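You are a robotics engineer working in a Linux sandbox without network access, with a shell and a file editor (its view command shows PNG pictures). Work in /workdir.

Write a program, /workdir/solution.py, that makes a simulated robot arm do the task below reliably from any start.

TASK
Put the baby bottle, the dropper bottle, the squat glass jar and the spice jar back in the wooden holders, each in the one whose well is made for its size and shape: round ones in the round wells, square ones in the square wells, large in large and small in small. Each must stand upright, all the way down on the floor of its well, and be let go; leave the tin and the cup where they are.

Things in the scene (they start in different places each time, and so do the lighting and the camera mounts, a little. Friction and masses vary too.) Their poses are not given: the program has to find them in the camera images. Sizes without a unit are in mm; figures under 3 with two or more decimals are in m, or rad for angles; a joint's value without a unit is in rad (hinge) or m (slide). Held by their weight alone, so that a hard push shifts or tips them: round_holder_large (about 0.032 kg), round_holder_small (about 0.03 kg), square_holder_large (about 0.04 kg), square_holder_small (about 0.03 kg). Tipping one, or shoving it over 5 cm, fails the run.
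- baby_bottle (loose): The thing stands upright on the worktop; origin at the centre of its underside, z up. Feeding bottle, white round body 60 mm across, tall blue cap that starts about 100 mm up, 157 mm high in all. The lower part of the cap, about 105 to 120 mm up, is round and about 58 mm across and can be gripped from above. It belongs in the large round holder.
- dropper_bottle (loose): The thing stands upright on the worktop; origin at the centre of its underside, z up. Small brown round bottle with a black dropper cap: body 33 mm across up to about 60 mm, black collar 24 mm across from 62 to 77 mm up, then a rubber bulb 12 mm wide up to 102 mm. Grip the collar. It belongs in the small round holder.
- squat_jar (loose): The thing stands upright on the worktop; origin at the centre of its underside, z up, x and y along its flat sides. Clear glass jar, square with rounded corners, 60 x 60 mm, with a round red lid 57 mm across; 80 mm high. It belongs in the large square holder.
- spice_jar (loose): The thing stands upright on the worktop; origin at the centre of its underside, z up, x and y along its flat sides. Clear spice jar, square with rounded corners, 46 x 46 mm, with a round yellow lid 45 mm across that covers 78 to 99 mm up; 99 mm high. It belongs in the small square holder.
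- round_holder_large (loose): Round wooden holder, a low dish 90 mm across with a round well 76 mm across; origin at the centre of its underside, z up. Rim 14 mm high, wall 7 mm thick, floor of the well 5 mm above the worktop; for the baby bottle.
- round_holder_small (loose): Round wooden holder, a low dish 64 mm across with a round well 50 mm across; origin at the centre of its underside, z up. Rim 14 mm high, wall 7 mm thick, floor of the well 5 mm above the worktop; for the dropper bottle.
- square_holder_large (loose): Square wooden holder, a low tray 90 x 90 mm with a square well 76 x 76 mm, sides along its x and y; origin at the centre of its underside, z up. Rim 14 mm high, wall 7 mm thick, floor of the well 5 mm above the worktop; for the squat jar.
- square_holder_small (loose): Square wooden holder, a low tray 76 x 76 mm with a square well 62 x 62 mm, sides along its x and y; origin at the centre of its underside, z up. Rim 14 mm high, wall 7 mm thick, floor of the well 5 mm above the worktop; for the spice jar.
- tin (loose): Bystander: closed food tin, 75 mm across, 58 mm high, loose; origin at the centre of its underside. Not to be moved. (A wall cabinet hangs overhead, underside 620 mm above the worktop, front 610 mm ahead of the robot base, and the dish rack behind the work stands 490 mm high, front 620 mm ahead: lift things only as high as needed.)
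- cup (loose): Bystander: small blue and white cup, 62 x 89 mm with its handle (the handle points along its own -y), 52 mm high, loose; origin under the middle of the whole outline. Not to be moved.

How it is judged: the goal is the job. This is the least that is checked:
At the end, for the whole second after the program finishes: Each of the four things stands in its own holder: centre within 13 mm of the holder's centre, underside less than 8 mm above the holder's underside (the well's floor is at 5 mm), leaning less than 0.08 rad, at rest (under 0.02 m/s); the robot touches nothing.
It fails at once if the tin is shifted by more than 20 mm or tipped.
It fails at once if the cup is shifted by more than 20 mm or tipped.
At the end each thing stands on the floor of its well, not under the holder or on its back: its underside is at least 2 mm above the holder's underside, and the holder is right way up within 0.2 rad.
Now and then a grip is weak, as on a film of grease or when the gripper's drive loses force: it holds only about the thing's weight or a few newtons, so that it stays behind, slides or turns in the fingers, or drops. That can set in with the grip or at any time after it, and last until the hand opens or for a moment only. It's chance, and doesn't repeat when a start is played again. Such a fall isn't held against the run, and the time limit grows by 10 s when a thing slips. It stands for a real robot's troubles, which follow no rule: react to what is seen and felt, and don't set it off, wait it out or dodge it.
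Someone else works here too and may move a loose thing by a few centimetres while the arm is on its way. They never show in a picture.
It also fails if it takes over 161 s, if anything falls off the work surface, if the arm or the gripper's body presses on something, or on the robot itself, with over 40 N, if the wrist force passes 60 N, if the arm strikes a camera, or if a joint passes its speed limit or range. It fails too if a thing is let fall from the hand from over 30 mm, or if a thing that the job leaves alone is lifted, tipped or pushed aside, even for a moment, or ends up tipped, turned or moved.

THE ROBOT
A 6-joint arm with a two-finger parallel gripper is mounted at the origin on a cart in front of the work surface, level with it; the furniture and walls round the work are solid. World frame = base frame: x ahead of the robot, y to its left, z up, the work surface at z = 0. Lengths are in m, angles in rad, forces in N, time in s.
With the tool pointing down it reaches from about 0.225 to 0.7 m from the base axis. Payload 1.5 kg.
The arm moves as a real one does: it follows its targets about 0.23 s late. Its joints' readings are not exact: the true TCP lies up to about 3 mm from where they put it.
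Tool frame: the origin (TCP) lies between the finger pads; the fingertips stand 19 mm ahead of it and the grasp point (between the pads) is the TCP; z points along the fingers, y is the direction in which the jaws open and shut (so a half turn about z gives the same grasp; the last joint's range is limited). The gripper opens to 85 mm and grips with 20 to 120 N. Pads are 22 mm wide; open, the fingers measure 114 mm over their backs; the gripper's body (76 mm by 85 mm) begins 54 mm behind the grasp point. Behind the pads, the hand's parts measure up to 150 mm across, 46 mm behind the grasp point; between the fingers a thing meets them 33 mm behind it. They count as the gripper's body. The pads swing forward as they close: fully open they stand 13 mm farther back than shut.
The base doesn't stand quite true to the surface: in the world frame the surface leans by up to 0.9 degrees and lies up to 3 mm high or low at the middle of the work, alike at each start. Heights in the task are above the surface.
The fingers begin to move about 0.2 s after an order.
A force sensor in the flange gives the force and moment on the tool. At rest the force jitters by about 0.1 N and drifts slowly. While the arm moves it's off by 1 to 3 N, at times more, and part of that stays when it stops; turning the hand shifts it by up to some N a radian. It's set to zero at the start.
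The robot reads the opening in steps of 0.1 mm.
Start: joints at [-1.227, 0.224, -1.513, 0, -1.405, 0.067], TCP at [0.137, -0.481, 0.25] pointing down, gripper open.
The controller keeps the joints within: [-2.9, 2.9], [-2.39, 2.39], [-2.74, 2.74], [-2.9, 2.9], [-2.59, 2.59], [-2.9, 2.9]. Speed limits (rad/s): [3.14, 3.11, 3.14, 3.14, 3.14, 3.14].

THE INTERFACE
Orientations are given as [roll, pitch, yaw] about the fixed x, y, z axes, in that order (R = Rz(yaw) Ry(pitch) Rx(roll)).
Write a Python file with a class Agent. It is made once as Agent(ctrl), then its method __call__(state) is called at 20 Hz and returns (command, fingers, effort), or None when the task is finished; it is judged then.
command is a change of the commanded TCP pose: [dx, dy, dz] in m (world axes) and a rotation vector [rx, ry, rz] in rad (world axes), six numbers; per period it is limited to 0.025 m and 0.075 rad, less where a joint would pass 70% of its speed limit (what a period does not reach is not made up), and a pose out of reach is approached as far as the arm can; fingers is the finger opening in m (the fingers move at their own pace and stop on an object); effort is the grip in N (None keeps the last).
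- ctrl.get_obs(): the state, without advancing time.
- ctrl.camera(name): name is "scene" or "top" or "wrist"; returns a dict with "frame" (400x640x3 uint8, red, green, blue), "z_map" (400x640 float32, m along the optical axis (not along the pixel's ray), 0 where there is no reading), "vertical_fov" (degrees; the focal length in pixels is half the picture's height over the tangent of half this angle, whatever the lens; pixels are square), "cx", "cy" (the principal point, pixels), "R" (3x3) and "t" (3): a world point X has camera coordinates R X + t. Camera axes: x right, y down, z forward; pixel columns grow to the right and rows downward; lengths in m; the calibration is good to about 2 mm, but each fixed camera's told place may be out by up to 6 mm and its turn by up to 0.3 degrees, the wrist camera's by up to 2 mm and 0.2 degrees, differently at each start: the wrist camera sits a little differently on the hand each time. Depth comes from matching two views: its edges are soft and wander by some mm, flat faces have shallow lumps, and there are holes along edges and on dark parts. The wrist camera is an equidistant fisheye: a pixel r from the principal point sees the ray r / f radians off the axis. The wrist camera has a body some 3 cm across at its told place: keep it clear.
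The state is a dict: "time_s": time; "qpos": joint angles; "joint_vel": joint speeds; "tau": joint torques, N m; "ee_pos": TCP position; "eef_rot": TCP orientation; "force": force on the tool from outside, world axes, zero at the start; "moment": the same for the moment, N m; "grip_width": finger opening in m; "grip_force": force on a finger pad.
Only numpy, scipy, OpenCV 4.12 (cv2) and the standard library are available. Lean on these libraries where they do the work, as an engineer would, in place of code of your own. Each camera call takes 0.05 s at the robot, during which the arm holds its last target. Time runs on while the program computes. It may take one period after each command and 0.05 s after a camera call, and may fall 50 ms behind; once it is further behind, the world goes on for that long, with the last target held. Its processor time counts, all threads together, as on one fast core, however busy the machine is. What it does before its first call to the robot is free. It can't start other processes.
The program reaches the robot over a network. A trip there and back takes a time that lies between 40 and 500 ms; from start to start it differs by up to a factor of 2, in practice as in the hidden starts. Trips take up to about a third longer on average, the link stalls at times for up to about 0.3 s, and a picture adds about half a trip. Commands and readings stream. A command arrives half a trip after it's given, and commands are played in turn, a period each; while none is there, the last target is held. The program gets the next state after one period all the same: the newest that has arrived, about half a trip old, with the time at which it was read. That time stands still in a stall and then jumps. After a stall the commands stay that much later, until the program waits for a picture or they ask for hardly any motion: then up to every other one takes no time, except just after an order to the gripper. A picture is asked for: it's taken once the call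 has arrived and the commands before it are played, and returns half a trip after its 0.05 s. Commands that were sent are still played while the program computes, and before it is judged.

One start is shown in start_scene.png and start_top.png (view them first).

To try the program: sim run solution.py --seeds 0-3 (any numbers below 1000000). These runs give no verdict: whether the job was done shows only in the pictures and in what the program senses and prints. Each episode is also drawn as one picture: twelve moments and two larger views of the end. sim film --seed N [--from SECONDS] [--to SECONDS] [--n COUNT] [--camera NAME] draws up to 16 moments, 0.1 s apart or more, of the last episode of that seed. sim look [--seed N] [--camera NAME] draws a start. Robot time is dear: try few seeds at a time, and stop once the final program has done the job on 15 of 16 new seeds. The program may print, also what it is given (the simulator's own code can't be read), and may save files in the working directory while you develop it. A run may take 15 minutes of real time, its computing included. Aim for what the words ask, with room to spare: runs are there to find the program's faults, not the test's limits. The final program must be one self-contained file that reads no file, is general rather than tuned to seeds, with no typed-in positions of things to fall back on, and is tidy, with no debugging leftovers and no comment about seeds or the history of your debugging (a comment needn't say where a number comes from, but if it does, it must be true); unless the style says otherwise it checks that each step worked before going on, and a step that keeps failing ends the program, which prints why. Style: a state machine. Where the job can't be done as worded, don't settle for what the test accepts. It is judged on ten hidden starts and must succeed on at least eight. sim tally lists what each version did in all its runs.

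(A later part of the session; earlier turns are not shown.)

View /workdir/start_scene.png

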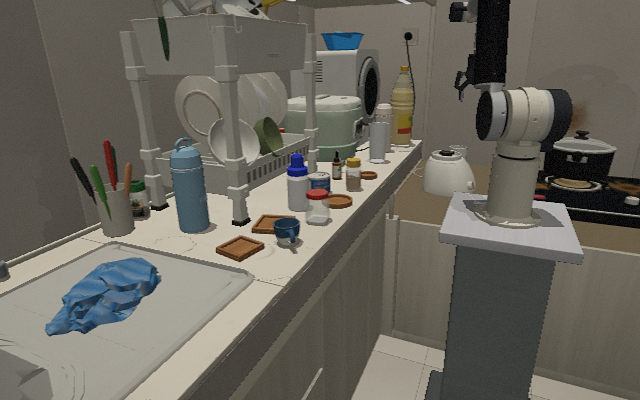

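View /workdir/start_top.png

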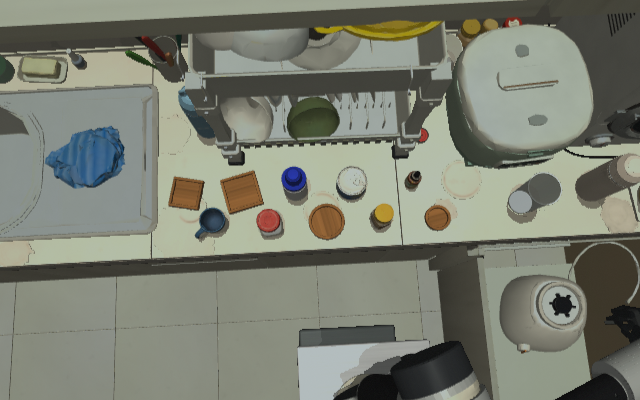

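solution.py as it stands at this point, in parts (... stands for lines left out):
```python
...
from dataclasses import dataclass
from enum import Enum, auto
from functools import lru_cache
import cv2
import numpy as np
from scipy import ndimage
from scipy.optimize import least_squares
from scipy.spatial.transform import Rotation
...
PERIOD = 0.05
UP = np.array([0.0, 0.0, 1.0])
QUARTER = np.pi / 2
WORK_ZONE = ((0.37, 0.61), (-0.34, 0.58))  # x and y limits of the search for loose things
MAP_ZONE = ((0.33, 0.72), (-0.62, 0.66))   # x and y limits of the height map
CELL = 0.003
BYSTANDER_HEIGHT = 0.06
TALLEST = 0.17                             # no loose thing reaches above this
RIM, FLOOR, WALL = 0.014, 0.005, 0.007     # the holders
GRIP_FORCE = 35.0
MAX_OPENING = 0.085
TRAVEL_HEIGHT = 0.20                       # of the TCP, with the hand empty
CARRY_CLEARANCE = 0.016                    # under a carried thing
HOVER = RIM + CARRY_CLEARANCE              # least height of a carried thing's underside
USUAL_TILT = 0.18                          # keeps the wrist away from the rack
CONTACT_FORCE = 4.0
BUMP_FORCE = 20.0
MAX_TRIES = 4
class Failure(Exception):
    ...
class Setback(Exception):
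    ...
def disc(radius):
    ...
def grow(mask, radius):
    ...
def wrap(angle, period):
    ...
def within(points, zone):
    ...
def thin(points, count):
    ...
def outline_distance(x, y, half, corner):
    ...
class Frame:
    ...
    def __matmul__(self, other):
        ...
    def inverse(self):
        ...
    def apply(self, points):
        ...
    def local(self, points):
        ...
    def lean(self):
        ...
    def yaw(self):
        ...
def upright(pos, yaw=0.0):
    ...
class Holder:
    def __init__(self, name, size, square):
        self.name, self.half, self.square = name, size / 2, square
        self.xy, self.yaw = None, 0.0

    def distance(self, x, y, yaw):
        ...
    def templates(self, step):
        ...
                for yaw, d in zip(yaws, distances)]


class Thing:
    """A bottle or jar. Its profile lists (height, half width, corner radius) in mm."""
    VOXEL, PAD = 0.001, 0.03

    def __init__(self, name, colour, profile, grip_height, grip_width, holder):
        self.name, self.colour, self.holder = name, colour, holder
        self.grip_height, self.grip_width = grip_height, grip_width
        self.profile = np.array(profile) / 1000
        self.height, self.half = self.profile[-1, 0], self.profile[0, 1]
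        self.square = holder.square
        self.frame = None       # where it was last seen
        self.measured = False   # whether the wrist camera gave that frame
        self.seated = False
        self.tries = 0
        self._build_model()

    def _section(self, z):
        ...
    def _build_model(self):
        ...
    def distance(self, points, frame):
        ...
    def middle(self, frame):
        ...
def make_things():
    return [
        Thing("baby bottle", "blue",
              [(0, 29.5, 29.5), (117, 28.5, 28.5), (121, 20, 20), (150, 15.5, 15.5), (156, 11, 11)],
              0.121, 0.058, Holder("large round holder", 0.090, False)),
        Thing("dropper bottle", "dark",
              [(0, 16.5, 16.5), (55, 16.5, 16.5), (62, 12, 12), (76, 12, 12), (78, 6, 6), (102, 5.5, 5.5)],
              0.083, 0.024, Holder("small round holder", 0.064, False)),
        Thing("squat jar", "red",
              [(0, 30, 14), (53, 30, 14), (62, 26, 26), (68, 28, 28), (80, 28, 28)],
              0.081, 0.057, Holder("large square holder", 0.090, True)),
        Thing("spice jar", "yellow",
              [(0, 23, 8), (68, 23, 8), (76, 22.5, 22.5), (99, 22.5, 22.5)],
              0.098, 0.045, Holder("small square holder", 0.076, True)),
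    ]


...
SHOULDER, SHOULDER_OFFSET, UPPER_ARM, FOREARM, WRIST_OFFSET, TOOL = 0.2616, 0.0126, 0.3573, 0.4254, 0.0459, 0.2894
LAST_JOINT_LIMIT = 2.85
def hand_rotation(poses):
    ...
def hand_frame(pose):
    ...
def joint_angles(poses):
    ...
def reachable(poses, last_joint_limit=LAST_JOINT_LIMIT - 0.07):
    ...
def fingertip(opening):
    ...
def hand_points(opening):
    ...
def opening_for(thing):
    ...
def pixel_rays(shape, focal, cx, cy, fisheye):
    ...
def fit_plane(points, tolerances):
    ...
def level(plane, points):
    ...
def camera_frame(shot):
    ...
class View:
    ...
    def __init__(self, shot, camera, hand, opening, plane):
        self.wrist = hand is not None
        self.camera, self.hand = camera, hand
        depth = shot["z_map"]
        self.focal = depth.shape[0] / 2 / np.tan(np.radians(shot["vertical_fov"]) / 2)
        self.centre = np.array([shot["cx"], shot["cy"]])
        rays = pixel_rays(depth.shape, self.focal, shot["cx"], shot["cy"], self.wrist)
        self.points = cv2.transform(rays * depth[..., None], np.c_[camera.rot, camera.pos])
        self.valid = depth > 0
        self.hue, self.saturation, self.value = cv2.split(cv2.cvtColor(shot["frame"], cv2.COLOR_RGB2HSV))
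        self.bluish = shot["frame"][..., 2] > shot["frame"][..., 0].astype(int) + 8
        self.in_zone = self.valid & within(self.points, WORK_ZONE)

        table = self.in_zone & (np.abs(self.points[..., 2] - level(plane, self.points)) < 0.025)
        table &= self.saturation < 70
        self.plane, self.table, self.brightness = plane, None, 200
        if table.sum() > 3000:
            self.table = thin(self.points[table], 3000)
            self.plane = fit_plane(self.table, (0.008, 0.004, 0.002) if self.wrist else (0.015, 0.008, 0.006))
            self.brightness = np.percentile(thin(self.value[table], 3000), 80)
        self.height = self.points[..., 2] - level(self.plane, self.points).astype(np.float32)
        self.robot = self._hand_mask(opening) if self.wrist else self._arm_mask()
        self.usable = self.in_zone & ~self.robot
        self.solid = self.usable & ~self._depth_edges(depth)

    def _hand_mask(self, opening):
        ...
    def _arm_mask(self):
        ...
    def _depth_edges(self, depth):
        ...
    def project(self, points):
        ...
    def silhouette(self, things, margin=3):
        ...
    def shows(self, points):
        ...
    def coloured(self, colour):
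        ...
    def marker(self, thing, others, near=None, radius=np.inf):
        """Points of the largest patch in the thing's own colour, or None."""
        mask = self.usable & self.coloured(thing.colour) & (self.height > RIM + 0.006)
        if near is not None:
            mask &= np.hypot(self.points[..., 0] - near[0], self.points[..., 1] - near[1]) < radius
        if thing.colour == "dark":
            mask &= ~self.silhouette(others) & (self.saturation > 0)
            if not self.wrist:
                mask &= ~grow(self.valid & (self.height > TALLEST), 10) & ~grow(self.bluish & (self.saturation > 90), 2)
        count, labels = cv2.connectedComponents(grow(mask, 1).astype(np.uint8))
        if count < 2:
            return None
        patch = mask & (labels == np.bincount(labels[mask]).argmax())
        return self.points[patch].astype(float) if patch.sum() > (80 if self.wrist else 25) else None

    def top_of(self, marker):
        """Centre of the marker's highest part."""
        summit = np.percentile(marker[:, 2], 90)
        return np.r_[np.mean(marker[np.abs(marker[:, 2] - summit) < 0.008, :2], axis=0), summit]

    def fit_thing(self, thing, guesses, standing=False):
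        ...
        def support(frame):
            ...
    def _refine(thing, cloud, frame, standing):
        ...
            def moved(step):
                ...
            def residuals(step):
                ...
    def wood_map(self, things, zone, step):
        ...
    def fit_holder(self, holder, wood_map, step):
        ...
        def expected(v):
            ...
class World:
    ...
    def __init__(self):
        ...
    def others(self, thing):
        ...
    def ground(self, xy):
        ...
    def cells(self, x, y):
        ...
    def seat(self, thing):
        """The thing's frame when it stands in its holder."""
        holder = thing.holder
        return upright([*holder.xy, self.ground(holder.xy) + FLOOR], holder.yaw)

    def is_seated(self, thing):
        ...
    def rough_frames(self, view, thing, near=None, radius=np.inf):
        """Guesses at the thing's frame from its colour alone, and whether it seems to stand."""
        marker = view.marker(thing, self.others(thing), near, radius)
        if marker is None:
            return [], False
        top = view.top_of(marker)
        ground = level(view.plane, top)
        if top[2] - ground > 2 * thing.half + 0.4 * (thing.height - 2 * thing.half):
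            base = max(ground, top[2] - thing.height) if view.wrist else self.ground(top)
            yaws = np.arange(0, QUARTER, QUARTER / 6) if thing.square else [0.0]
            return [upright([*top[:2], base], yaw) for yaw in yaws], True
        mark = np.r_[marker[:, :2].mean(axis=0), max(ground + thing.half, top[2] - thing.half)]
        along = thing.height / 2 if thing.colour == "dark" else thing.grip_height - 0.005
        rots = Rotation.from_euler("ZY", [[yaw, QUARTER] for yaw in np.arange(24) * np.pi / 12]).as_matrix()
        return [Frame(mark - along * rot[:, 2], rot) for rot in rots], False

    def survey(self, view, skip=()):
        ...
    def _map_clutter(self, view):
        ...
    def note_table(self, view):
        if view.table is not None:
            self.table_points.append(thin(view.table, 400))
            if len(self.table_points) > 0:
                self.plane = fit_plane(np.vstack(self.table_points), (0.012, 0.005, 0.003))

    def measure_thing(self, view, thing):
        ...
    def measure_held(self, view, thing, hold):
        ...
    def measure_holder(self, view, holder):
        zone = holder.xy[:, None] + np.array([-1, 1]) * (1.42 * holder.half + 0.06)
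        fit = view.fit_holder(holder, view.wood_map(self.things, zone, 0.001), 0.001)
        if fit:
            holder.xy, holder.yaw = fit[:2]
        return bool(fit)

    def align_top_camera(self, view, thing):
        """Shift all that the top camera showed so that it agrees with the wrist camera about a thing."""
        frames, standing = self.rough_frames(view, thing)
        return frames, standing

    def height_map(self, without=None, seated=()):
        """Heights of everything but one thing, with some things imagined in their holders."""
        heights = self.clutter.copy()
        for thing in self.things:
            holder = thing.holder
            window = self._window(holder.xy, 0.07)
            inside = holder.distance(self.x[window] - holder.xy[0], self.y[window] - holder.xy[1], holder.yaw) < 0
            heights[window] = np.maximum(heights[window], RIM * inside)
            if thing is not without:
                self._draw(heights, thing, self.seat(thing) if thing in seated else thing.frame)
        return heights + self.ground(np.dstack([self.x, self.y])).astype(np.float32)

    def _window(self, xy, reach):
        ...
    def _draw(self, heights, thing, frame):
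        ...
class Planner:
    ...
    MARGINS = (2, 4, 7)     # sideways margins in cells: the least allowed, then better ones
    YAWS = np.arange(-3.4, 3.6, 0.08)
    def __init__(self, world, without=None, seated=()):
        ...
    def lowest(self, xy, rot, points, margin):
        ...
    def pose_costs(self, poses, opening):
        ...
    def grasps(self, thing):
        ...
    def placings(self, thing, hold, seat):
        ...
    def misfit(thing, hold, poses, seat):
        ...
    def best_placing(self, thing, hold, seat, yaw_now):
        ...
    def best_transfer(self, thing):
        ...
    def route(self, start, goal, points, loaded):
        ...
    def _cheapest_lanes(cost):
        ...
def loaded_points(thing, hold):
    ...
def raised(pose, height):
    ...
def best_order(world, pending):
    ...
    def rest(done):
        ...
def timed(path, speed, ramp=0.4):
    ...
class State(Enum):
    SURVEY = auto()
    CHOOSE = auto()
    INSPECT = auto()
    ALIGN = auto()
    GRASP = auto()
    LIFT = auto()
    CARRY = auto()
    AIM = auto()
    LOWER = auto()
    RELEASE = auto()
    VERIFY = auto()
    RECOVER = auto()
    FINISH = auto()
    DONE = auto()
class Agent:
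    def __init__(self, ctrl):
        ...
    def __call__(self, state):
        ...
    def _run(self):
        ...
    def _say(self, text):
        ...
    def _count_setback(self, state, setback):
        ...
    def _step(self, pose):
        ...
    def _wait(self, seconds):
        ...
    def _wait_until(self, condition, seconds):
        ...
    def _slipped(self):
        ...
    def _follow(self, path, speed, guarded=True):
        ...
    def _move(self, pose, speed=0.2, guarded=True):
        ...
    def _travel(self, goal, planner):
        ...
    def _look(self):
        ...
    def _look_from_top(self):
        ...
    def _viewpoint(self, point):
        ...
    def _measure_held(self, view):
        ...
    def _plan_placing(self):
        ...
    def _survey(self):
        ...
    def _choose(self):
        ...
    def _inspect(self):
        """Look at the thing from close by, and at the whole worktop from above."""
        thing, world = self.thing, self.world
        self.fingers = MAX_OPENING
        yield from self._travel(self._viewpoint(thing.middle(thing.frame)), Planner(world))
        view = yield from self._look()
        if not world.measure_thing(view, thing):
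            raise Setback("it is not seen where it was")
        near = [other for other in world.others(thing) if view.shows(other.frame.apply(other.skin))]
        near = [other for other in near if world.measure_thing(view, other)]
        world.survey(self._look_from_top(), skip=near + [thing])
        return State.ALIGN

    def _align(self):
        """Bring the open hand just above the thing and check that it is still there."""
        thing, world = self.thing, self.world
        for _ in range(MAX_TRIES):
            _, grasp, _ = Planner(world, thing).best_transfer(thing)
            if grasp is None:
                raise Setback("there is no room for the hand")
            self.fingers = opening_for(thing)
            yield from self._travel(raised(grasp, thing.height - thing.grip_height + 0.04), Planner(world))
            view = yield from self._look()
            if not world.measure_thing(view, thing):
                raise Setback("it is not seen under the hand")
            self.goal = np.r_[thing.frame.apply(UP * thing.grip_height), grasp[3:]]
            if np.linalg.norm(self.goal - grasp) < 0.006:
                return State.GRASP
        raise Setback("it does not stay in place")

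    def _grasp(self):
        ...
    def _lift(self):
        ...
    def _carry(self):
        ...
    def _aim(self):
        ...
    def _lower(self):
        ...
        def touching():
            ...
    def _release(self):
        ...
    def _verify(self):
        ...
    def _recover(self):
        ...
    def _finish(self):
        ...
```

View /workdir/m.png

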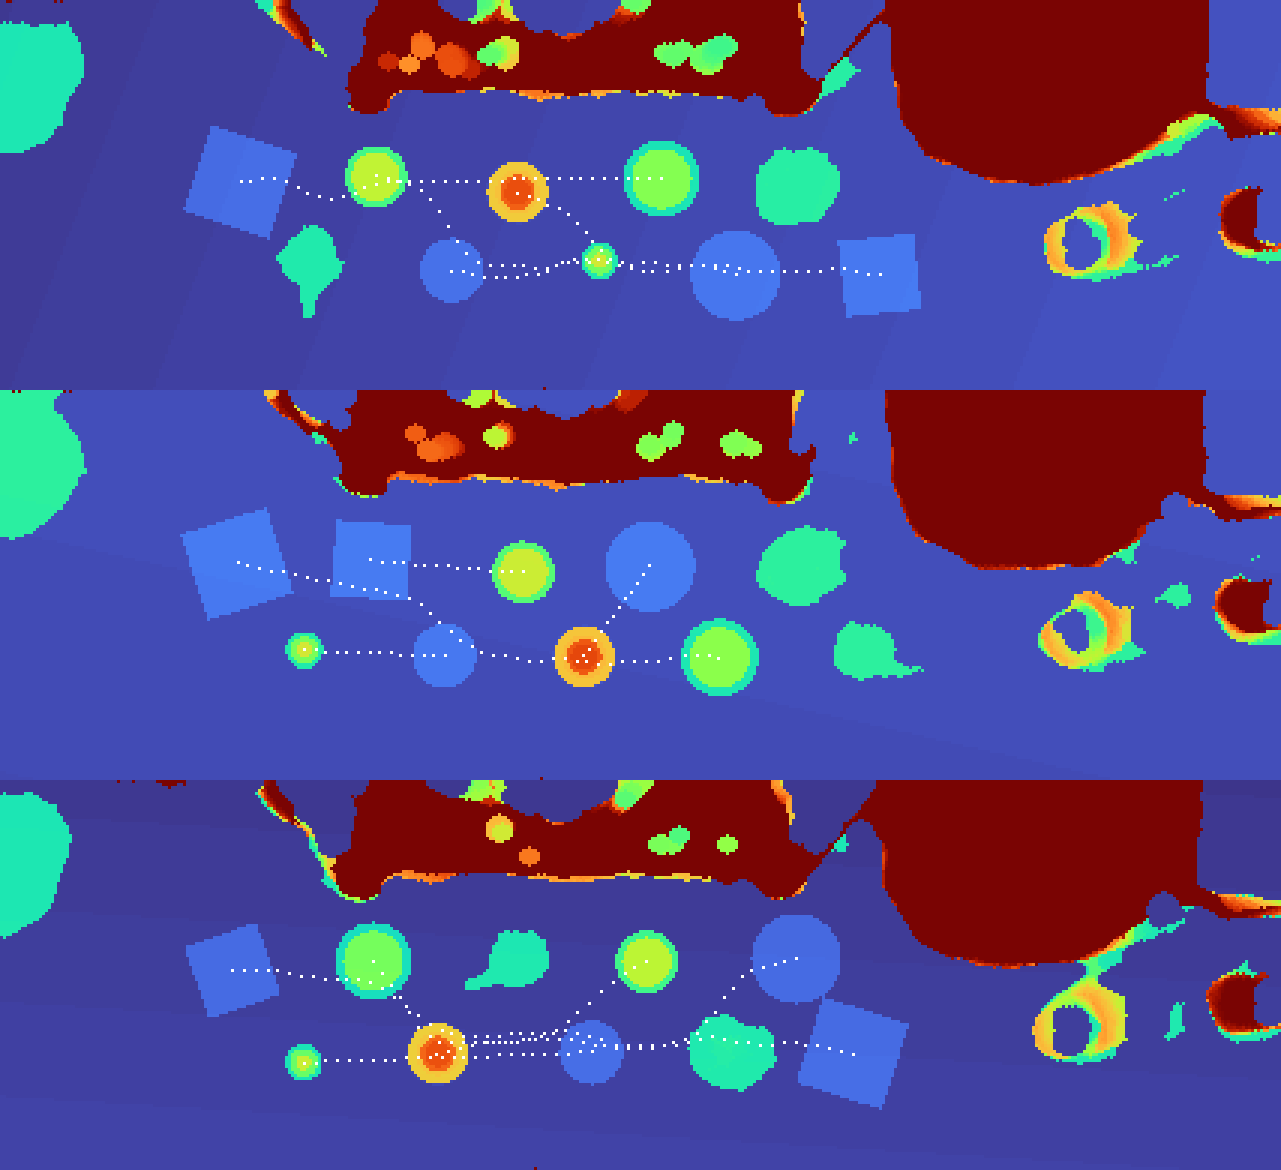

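```bash
cd /workdir; python3 - <<'E'
s=open('solution.py').read()
def rep(a,b):
    global s
    assert s.count(a)==1,(s.count(a),a); s=s.replace(a,b)
rep('''        self.xy, self.yaw = None, 0.0
''','''        self.xy, self.yaw = None, 0.0
        self.ground = None      # height of the worktop under it, once seen from the wrist
''')
rep('''    def __init__(self, name, colour, profile, grip_height, grip_width, holder):
        self.name, self.colour, self.holder = name, colour, holder
''','''    def __init__(self, name, colour, colour_height, profile, grip_height, grip_width, holder):
        self.name, self.holder = name, holder
        self.colour, self.colour_height = colour, colour_height
''')
rep('"baby bottle", "blue",','"baby bottle", "blue", 0.125,')
rep('"dropper bottle", "dark",','"dropper bottle", "dark", 0.05,')
rep('"squat jar", "red",','"squat jar", "red", 0.075,')
rep('"spice jar", "yellow",','"spice jar", "yellow", 0.089,')
rep('''        """Points of the largest patch in the thing's own colour, or None."""
        mask = self.usable & self.coloured(thing.colour) & (self.height > RIM + 0.006)
''','''        """Pixels of the largest raised patch in the thing's own colour, or None."""
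        coloured = self.coloured(thing.colour)
        mask = self.usable & coloured & (self.height > RIM + 0.006)
''')
rep('''            mask &= ~self.silhouette(others) & (self.saturation > 0)
''','''            mask &= ~self.silhouette(others)
''')
rep('''        return self.points[patch].astype(float) if patch.sum() > (80 if self.wrist else 25) else None

    def top_of(self, marker):
        """Centre of the marker's highest part."""
        summit = np.percentile(marker[:, 2], 90)
        return np.r_[np.mean(marker[np.abs(marker[:, 2] - summit) < 0.008, :2], axis=0), summit]
''','''        return grow(patch, 2) & coloured if patch.sum() > (80 if self.wrist else 25) else None

    def sight(self, mask, height):
        """Where the line of sight through the middle of a patch is at a given height."""
        ray = self.camera.rot @ self.rays[mask].mean(axis=0)
        return self.camera.pos + ray * (height - self.camera.pos[2]) / ray[2]
''')
rep('''        rays = pixel_rays(depth''','''        self.rays = pixel_rays(depth''')
rep('cv2.transform(rays *','cv2.transform(self.rays *')
a=s.index('        top = view.top_of(marker)'); b=s.index('        rots = Rotation')
s=s[:a]+'''        points = view.points[marker & view.valid].astype(float)
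        summit = np.percentile(points[:, 2], 90)
        centre = points[np.abs(points[:, 2] - summit) < 0.008].mean(axis=0)
        ground = level(view.plane, centre)
        if summit - ground > 2 * thing.half + 0.4 * (thing.height - 2 * thing.half):
            if view.wrist:
                base = [*centre[:2], max(ground, summit - thing.height)]
            else:
                base = [*view.sight(marker, ground + thing.colour_height)[:2], self.ground(centre)]
            yaws = np.arange(0, QUARTER, QUARTER / 6) if thing.square else [0.0]
            return [upright(base, yaw) for yaw in yaws], True
        mark = view.sight(marker, max(ground + thing.half, summit - thing.half))
'''+s[b:]
rep('mark - along * rot','mark - thing.colour_height * rot')
rep('''        return upright([*holder.xy, self.ground(holder.xy) + FLOOR], holder.yaw)
''','''        ground = self.ground(holder.xy) if holder.ground is None else holder.ground
        return upright([*holder.xy, ground + FLOOR], holder.yaw)
''')
rep('''            holder.xy, holder.yaw = fit[:2]
''','''            holder.xy, holder.yaw, holder.ground = fit[0], fit[1], level(view.plane, fit[0])
''')
rep('''            if len(self.table_points) > 0:
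                self.plane''','''            self.plane''')
a=s.index('    def align_top_camera'); b=s.index('    def height_map')
s=s[:a]+'''    def register_top_camera(self, view):
        """Shift all that the top camera showed so that it agrees with a wrist picture."""
        shifts = []
        for thing in self.things:
            holder, seen = thing.holder, thing.frame.pos[:2]
            if view.shows(thing.frame.apply(thing.skin)) and self.measure_thing(view, thing):
                shifts.append(thing.frame.pos[:2] - seen)
            seen = holder.xy
            if view.shows(self.seat(thing).apply(thing.skin * [1.5, 1.5, 0])) and self.measure_holder(view, holder):
                shifts.append(holder.xy - seen)
        shifts = [shift for shift in shifts if np.linalg.norm(shift) < 0.016]
        if not shifts:
            return
        self.top_shift = np.r_[np.median(shifts, axis=0), 0]
        self.edge += self.top_shift[0]
        self.clutter = ndimage.shift(self.clutter, self.top_shift[:2] / CELL, order=0, mode="nearest")
        for thing in self.things:
            if not thing.measured:
                thing.frame.pos += self.top_shift
            if thing.holder.ground is None:
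                thing.holder.xy = thing.holder.xy + self.top_shift[:2]

'''+s[b:]
rep('''        if not world.measure_thing(view, thing):
            raise Setback("it is not seen where''','''        if not world.top_shift.any():
            world.register_top_camera(view)
        if not world.measure_thing(view, thing):
            raise Setback("it is not seen where''')
open('solution.py','w').write(s)
E
cat > mkdev.sh <<'E'
cat solution.py dev_tail.py > dev.py
E
cat > dev_tail.py <<'E'


import pickle, os, time
_Agent = Agent
class Rec:
    def __init__(s,c,a): s.c,s.a=c,a; s.pics=[]
    def camera(s,n):
        r=s.c.camera(n); a=s.a
        s.pics.append(dict(name=n,shot=r,obs=a.obs,state=a.cur,thing=a.thing and a.thing.name,hold=a.hold and (a.hold.pos,a.hold.rot),pose=a.pose))
        return r
    def get_obs(s): return s.c.get_obs()
class Agent(_Agent):
    def __init__(s,c):
        s.cur=None; s.log=[]; s.rec=Rec(c,s); super().__init__(s.rec); s.line=[]
        for st in State:
            n='_'+st.name.lower()
            if hasattr(s,n): setattr(s,n,s.wrap(getattr(s,n),st.name))
    def wrap(s,f,name):
        def g():
            s.cur=name; s.line.append('%s %.1f'%(name[:5],s.obs['time_s']))
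            r=yield from f()
            t=s.thing
            if name in('INSPECT','ALIGN','VERIFY'): s.line.append('(%s l%.2f y%.2f)'%((t.frame.pos*1000).round(),t.frame.lean,wrap(t.frame.yaw,QUARTER)))
            if name in('GRASP','LIFT','AIM'): s.line.append('(h%s a%s y%.2f w%.1f)'%((s.hold.pos*1000).round(1),s.hold.rot[:2,2].round(2),wrap((hand_frame(s.pose)@s.hold).yaw,QUARTER),s.obs['grip_width']*1000))
            if name=='LOWER': s.line.append('(dz%.1f f%.1f hy%.2f pose%s)'%((s.pose[2]-s.goal[2])*1000,s.obs['force'][2],wrap(t.holder.yaw,QUARTER),s.pose[3:].round(2)))
            return r
        return g
    def _say(s,t):
        if os.path.exists('verbose'): print('   ',' '.join(s.line))
        s.line=[]; super()._say(t)
    def __call__(s,st):
        r=super().__call__(st); s.log.append((st,s.cur,s.pose,s.fingers))
        if r is None or st['time_s']>158 and not hasattr(s,'saved'):
            s.saved=1
            p=s.rec.pics[1]['shot']; key='%05d'%(abs(p['t']).sum()*1e7%1e5); print('key',key,'top_shift',s.world.top_shift.round(4))
            pickle.dump((s.log,s.rec.pics),open('d/r_%s.pkl'%key,'wb'))
        return r
E
touch verbose; OMP_NUM_THREADS=1 python3 off.py | grep -A4 survey | head -5; sh mkdev.sh; sim run dev.py --seeds 1-3
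```

```text
survey 0.15454602241516113 0.37919384 [-0.00219298 -0.00575087  0.00681044]
baby bottle (array([0.529, 0.14 , 0.005]), np.float64(0.0)) [ 0.44328243 -0.07632248] 9.238875450545683e-06
dropper bottle (array([0.452, 0.06 , 0.005]), np.float64(0.0)) [0.44818058 0.20712118] -3.1519214261082274e-06
squat jar (array([ 0.547, -0.002,  0.006]), np.float64(0.0)) [0.53631219 0.41936092] 1.244245300384683
spice jar (array([0.542, 0.284, 0.004]), np.float64(0.0)) [ 0.44323131 -0.22015784] 0.10397358510252784
seed 1: stopped at 81.49 s: the program stopped with an error, or used up its computing time (81.49 s, 1.23 s of it while the program computed)
  peaks (forces smoothed over 0.04 s; joint_speed as a share of its limit): {'wrist_N': 16.12, 'joint_speed': 0.39}
  printed:
    Traceback (most recent call last):
      File "/workdir/dev.py", line 1168, in __call__
        pickle.dump((s.log,s.rec.pics),open('d/r_%s.pkl'%key,'wb'))
        ~~~~~~~~~~~^^^^^^^^^^^^^^^^^^^^^^^^^^^^^^^^^^^^^^^^^^^^^^^^
    OSError: [Errno 27] File too large
        SURVE 0.0 CHOOS 0.5 INSPE 0.5 ([452. 215.   4.] l0.00 y-0.00) ALIGN 4.3 ([452. 213.   4.] l0.01 y0.00) GRASP 6.0 (h[ 22.2  -1.3 118.9] a[-0.18  0.01] y0.00 w55.9) LIFT 8.5 (h[ 19.5  -2.1 120. ] a[-0.16  0.01] y0.00 w54.7) CARRY 10.0 AIM 12.5 (h[ 19.4  -2.1 120. ] a[-0.16  0.  ] y0.00 w54.7) LOWER 14.8 (dz-0.5 f2.2 hy0.00 pose[-2.28  0.16]) RELEA 17.4 VERIF 18.9
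    [ 19.5 s] the baby bottle stands in the large round holder, 2.1 mm off centre
        ([ 550. -149.   10.] l0.02 y0.00) CHOOS 19.5 INSPE 19.5 ([549. 286.   2.] l0.01 y0.06) ALIGN 21.7 ([548. 285.   2.] l0.00 y0.06) GRASP 23.9 (h[14.6 -0.  79.7] a[-0.18  0.  ] y0.06 w55.1) LIFT 26.0
    [ 27.4 s] squat jar, LIFT: it did not come up with the hand
        RECOV 27.4 CHOOS 31.8 INSPE 31.8 ([548. 283.   2.] l0.01 y0.02) ALIGN 33.0 ([547. 283.   2.] l0.00 y0.07) GRASP 35.1 (h[14.4  0.2 79.7] a[-0.18 -0.  ] y0.07 w55.1) LIFT 37.2 (h[14.3 -2.2 80.9] a[-0.17 -0.  ] y0.01 w55.1) CARRY 38.6 AIM 41.9 (h[14.2 -1.8 80.9] a[-0.18 -0.  ] y-0.31 w55.1) LOWER 44.2 (dz1.0 f4.8 hy-0.31 pose[-2.62  0.18]) RELEA 46.5 VERIF 47.7
    [ 48.4 s] the squat jar stands in the large square holder, 0.7 mm off centre
        ([ 452. -206.   13.] l0.01 y-0.29) CHOOS 48.4 INSPE 48.4 ([552.   3.   4.] l0.02 y-0.05) ALIGN 50.0 ([553.   3.   4.] l0.00 y-0.08) GRASP 52.0 (h[17.3 -0.1 96.5] a[-0.18  0.  ] y-0.08 w44.1) LIFT 54.1 (h[16.7 -1.9 97.6] a[-0.17 -0.  ] y-0.11 w44.0) CARRY 55.6 AIM 58.3 (h[17.2 -1.7 97.5] a[-0.17 -0.01] y0.33 w44.0) LOWER 60.5 (dz1.0 f1.8 hy0.33 pose[-2.    0.17]) RELEA 62.7 VERIF 63.9
    [ 64.5 s] the spice jar stands in the small square holder, 0.3 mm off centre
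        ([538. 420.   8.] l0.01 y0.39) CHOOS 64.5 INSPE 64.5 ([449. 348.   3.] l0.02 y-0.00) ALIGN 66.1 ([448. 347.   3.] l0.02 y-0.00) GRASP 68.0 (h[16.3  0.9 81.4] a[-0.2  -0.01] y-0.00 w21.8) LIFT 70.3 (h[16.   0.1 82.1] a[-0.19 -0.03] y-0.00 w21.8) CARRY 71.8 AIM 73.5 (h[15.8  0.2 82.1] a[-0.19 -0.03] y0.00 w21.8) LOWER 75.9 (dz-2.0 f4.8 hy0.00 pose[-2.04  0.19]) RELEA 78.9 VERIF 80.3
    [ 80.9 s] the dropper bottle stands in the small round holder, 0.7 mm off centre
        ([455.  59.   9.] l0.02 y-0.00) CHOOS 80.9 FINIS 80.9
    [ 81.4 s] all four stand in their holders
    key 63091 top_shift [ 0.0109 -0.0063  0.    ]
seed 2: stopped at 94.08 s: the program stopped with an error, or used up its computing time (94.08 s, 1.15 s of it while the program computed)
  peaks (forces smoothed over 0.04 s; joint_speed as a share of its limit): {'wrist_N': 21.2, 'joint_speed': 0.45}; upsets: ['baby_bottle was moved 19 mm at 3.3 s']
  printed:
    Traceback (most recent call last):
      File "/workdir/dev.py", line 1168, in __call__
        pickle.dump((s.log,s.rec.pics),open('d/r_%s.pkl'%key,'wb'))
        ~~~~~~~~~~~^^^^^^^^^^^^^^^^^^^^^^^^^^^^^^^^^^^^^^^^^^^^^^^^
    OSError: [Errno 27] File too large
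        SURVE 0.0 CHOOS 0.6 INSPE 0.6 ([465.  63.   5.] l0.01 y-0.00) ALIGN 3.7 ([465.  64.   5.] l0.01 y0.00) GRASP 5.2 (h[ 22.9   0.2 118.8] a[-0.19 -0.  ] y0.00 w54.5) LIFT 7.2
    [  8.2 s] baby bottle, LIFT: the hand bumped into something
        RECOV 8.2 CHOOS 12.4 INSPE 12.4 ([464.  63.   5.] l0.02 y-0.00) ALIGN 13.6 ([465.  64.   5.] l0.01 y0.00) GRASP 15.0 (h[ 22.7   0.2 118.9] a[-0.19 -0.  ] y0.00 w54.5) LIFT 17.1
    [ 18.1 s] baby bottle, LIFT: the hand bumped into something
        RECOV 18.1 CHOOS 22.3 INSPE 22.3 ([464.  61.   5.] l0.02 y0.00) ALIGN 23.4 ([464.  62.   5.] l0.01 y0.00) GRASP 24.9 (h[ 22.6  -0.3 118.9] a[-0.19  0.  ] y0.00 w54.5) LIFT 27.1
    [ 28.0 s] baby bottle, LIFT: the hand bumped into something
        RECOV 28.0 CHOOS 32.2 INSPE 32.2 ([463.  62.   5.] l0.01 y-0.00) ALIGN 33.4 ([463.  62.   5.] l0.01 y0.00) GRASP 34.9 (h[ 22.8   0.2 118.8] a[-0.19 -0.  ] y0.00 w54.5) LIFT 36.9 (h[ 14.2  -3.4 123.9] a[-0.18  0.04] y0.00 w52.7) CARRY 38.3 AIM 39.1 (h[ 14.6  -3.4 123.8] a[-0.18  0.04] y0.00 w52.7) LOWER 41.3 (dz-0.5 f2.1 hy-0.00 pose[-2.6   0.18]) RELEA 43.7 VERIF 45.1
    [ 45.9 s] the baby bottle stands in the large round holder, 0.3 mm off centre
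        ([541.   8.   9.] l0.01 y-0.00) CHOOS 45.9 INSPE 45.9 ([455. -67.   5.] l0.01 y-0.41) ALIGN 47.3 ([455. -66.   5.] l0.00 y-0.40) GRASP 49.3 (h[14.7  0.  79.7] a[-0.18 -0.  ] y-0.40 w55.2) LIFT 51.4
    [ 52.3 s] squat jar, LIFT: the hand bumped into something
        RECOV 52.3 CHOOS 56.7 INSPE 56.7 ([456. -67.   5.] l0.01 y-0.43) ALIGN 57.9 ([456. -68.   5.] l0.01 y-0.45) GRASP 59.9 (h[14.7 -0.5 79.7] a[-0.18  0.01] y-0.45 w55.2) LIFT 61.9
    [ 62.9 s] squat jar, LIFT: the hand bumped into something
        RECOV 62.9 CHOOS 67.3 INSPE 67.3 ([456. -68.   5.] l0.01 y-0.40) ALIGN 68.4 ([456. -68.   5.] l0.00 y-0.44) GRASP 70.3 (h[14.8 -0.3 79.6] a[-0.18  0.  ] y-0.44 w55.2) LIFT 72.4
    [ 73.4 s] squat jar, LIFT: the hand bumped into something
        RECOV 73.4 CHOOS 77.8 INSPE 77.8 ([457. -69.   5.] l0.01 y-0.44) ALIGN 78.9 ([457. -68.   5.] l0.00 y-0.47) GRASP 80.9 (h[14.7 -0.2 79.7] a[-0.18  0.  ] y-0.47 w55.2) LIFT 82.9
    [ 83.8 s] squat jar, LIFT: the hand bumped into something
        RECOV 83.8 CHOOS 88.2 INSPE 88.2 ([457. -69.   5.] l0.01 y-0.43) ALIGN 89.4 ([457. -69.   5.] l0.01 y-0.46) GRASP 91.4 (h[14.6 -0.6 79.7] a[-0.18  0.01] y-0.46 w55.2) LIFT 93.1
    [ 94.0 s] squat jar, LIFT: the hand bumped into something
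        
    [ 94.0 s] stopped in LIFT: the squat jar keeps failing: the hand bumped into something
    key 10971 top_shift [-0.0011 -0.0021  0.    ]
seed 3: stopped at 91.38 s: the program stopped with an error, or used up its computing time (91.38 s, 1.2 s of it while the program computed)
  peaks (forces smoothed over 0.04 s; joint_speed as a share of its limit): {'wrist_N': 17.31, 'joint_speed': 0.47}; upsets: ['baby_bottle was moved 25 mm at 3.2 s']
  printed:
    Traceback (most recent call last):
      File "/workdir/dev.py", line 1168, in __call__
        pickle.dump((s.log,s.rec.pics),open('d/r_%s.pkl'%key,'wb'))
        ~~~~~~~~~~~^^^^^^^^^^^^^^^^^^^^^^^^^^^^^^^^^^^^^^^^^^^^^^^^
    OSError: [Errno 27] File too large
        SURVE 0.0 CHOOS 0.5 INSPE 0.5 ([455.  58.   6.] l0.03 y-0.00) ALIGN 3.8 ([455.  58.   6.] l0.03 y-0.00) GRASP 5.7 (h[16.9 -0.  81.3] a[-0.2  0. ] y-0.00 w21.6) LIFT 8.0 (h[16.3  0.8 82.4] a[-0.19 -0.02] y-0.00 w21.6) CARRY 9.3 AIM 10.4 (h[16.2  0.3 82.5] a[-0.19 -0.01] y-0.00 w21.6) LOWER 12.6 (dz-2.0 f2.8 hy-0.00 pose[-2.28  0.19]) RELEA 15.8 VERIF 17.2
    [ 17.8 s] the dropper bottle stands in the small round holder, 0.3 mm off centre
        ([451. 211.  10.] l0.02 y-0.00) CHOOS 17.8 INSPE 17.8 ([545. 289.   4.] l0.03 y0.59) ALIGN 19.1 ([545. 289.   3.] l0.02 y0.53) GRASP 20.9 (h[18.   2.  96.3] a[-0.18 -0.02] y0.53 w44.0) LIFT 23.1 (h[17.3  2.2 97.5] a[-0.17 -0.03] y0.52 w44.0) CARRY 24.4 AIM 28.0 (h[17.3  2.  97.5] a[-0.17 -0.03] y0.10 w44.0) LOWER 30.2 (dz-0.5 f6.0 hy0.10 pose[-2.68  0.17]) RELEA 32.4 VERIF 33.6
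    [ 34.2 s] the spice jar stands in the small square holder, 1.2 mm off centre
        ([ 444. -220.   15.] l0.02 y0.13) CHOOS 34.2 INSPE 34.2 ([523. 162.   5.] l0.01 y-0.00) ALIGN 36.3 ([523. 162.   5.] l0.02 y0.00) GRASP 37.8 (h[ 22.8  -1.9 118.8] a[-0.19  0.02] y0.00 w54.4) LIFT 40.2 (h[ 21.9  -0.3 120.5] a[-0.18  0.  ] y0.00 w54.1) CARRY 41.5 AIM 44.5 (h[2.190e+01 1.000e-01 1.205e+02] a[-0.18 -0.  ] y0.00 w54.1) LOWER 46.6 (dz-2.0 f5.2 hy0.00 pose[-2.44  0.18]) RELEA 49.6 VERIF 51.1
    [ 51.7 s] the baby bottle stands in the large round holder, 1.4 mm off centre
        ([446. -75.  13.] l0.02 y-0.00) CHOOS 51.7 INSPE 51.7 ([550.  -0.   5.] l0.01 y0.05) ALIGN 53.0 ([549.   0.   5.] l0.00 y0.02) GRASP 55.0 (h[14.6 -0.1 79.7] a[-0.18  0.  ] y0.02 w55.1) LIFT 57.1
    [ 58.0 s] squat jar, LIFT: the hand bumped into something
        RECOV 58.0 CHOOS 62.4 INSPE 62.4 ([551.  -1.   5.] l0.00 y-0.01) ALIGN 63.6 ([550.   0.   5.] l0.00 y-0.05) GRASP 65.6 (h[14.8  0.1 79.6] a[-0.18 -0.  ] y-0.05 w55.1) LIFT 67.8
    [ 68.8 s] squat jar, LIFT: the hand bumped into something
        RECOV 68.8 CHOOS 73.2 INSPE 73.2 ([552.  -2.   5.] l0.01 y0.01) ALIGN 74.4 ([552.  -1.   5.] l0.00 y0.01) GRASP 76.4 (h[14.7 -0.2 79.6] a[-0.18  0.  ] y0.01 w55.1) LIFT 78.5
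    [ 79.5 s] squat jar, LIFT: the hand bumped into something
        RECOV 79.5 CARRY 81.2 AIM 84.2 (h[14.8  0.4 81. ] a[-0.18 -0.  ] y-0.33 w55.1) LOWER 86.4 (dz-0.5 f1.7 hy-0.33 pose[-1.53  0.18]) RELEA 89.0 VERIF 90.2
    [ 90.8 s] the squat jar stands in the large square holder, 1.2 mm off centre
        ([542. 424.   9.] l0.01 y-0.30) CHOOS 90.8 FINIS 90.8
    [ 91.3 s] all four stand in their holders
    key 22663 top_shift [0.003  0.0008 0.    ]
seed 1 drawn, picture: /workdir/pics/film_7_1.png
seed 2 drawn, picture: /workdir/pics/film_7_2.png
seed 3 drawn, picture: /workdir/pics/film_7_3.png
3 run
```

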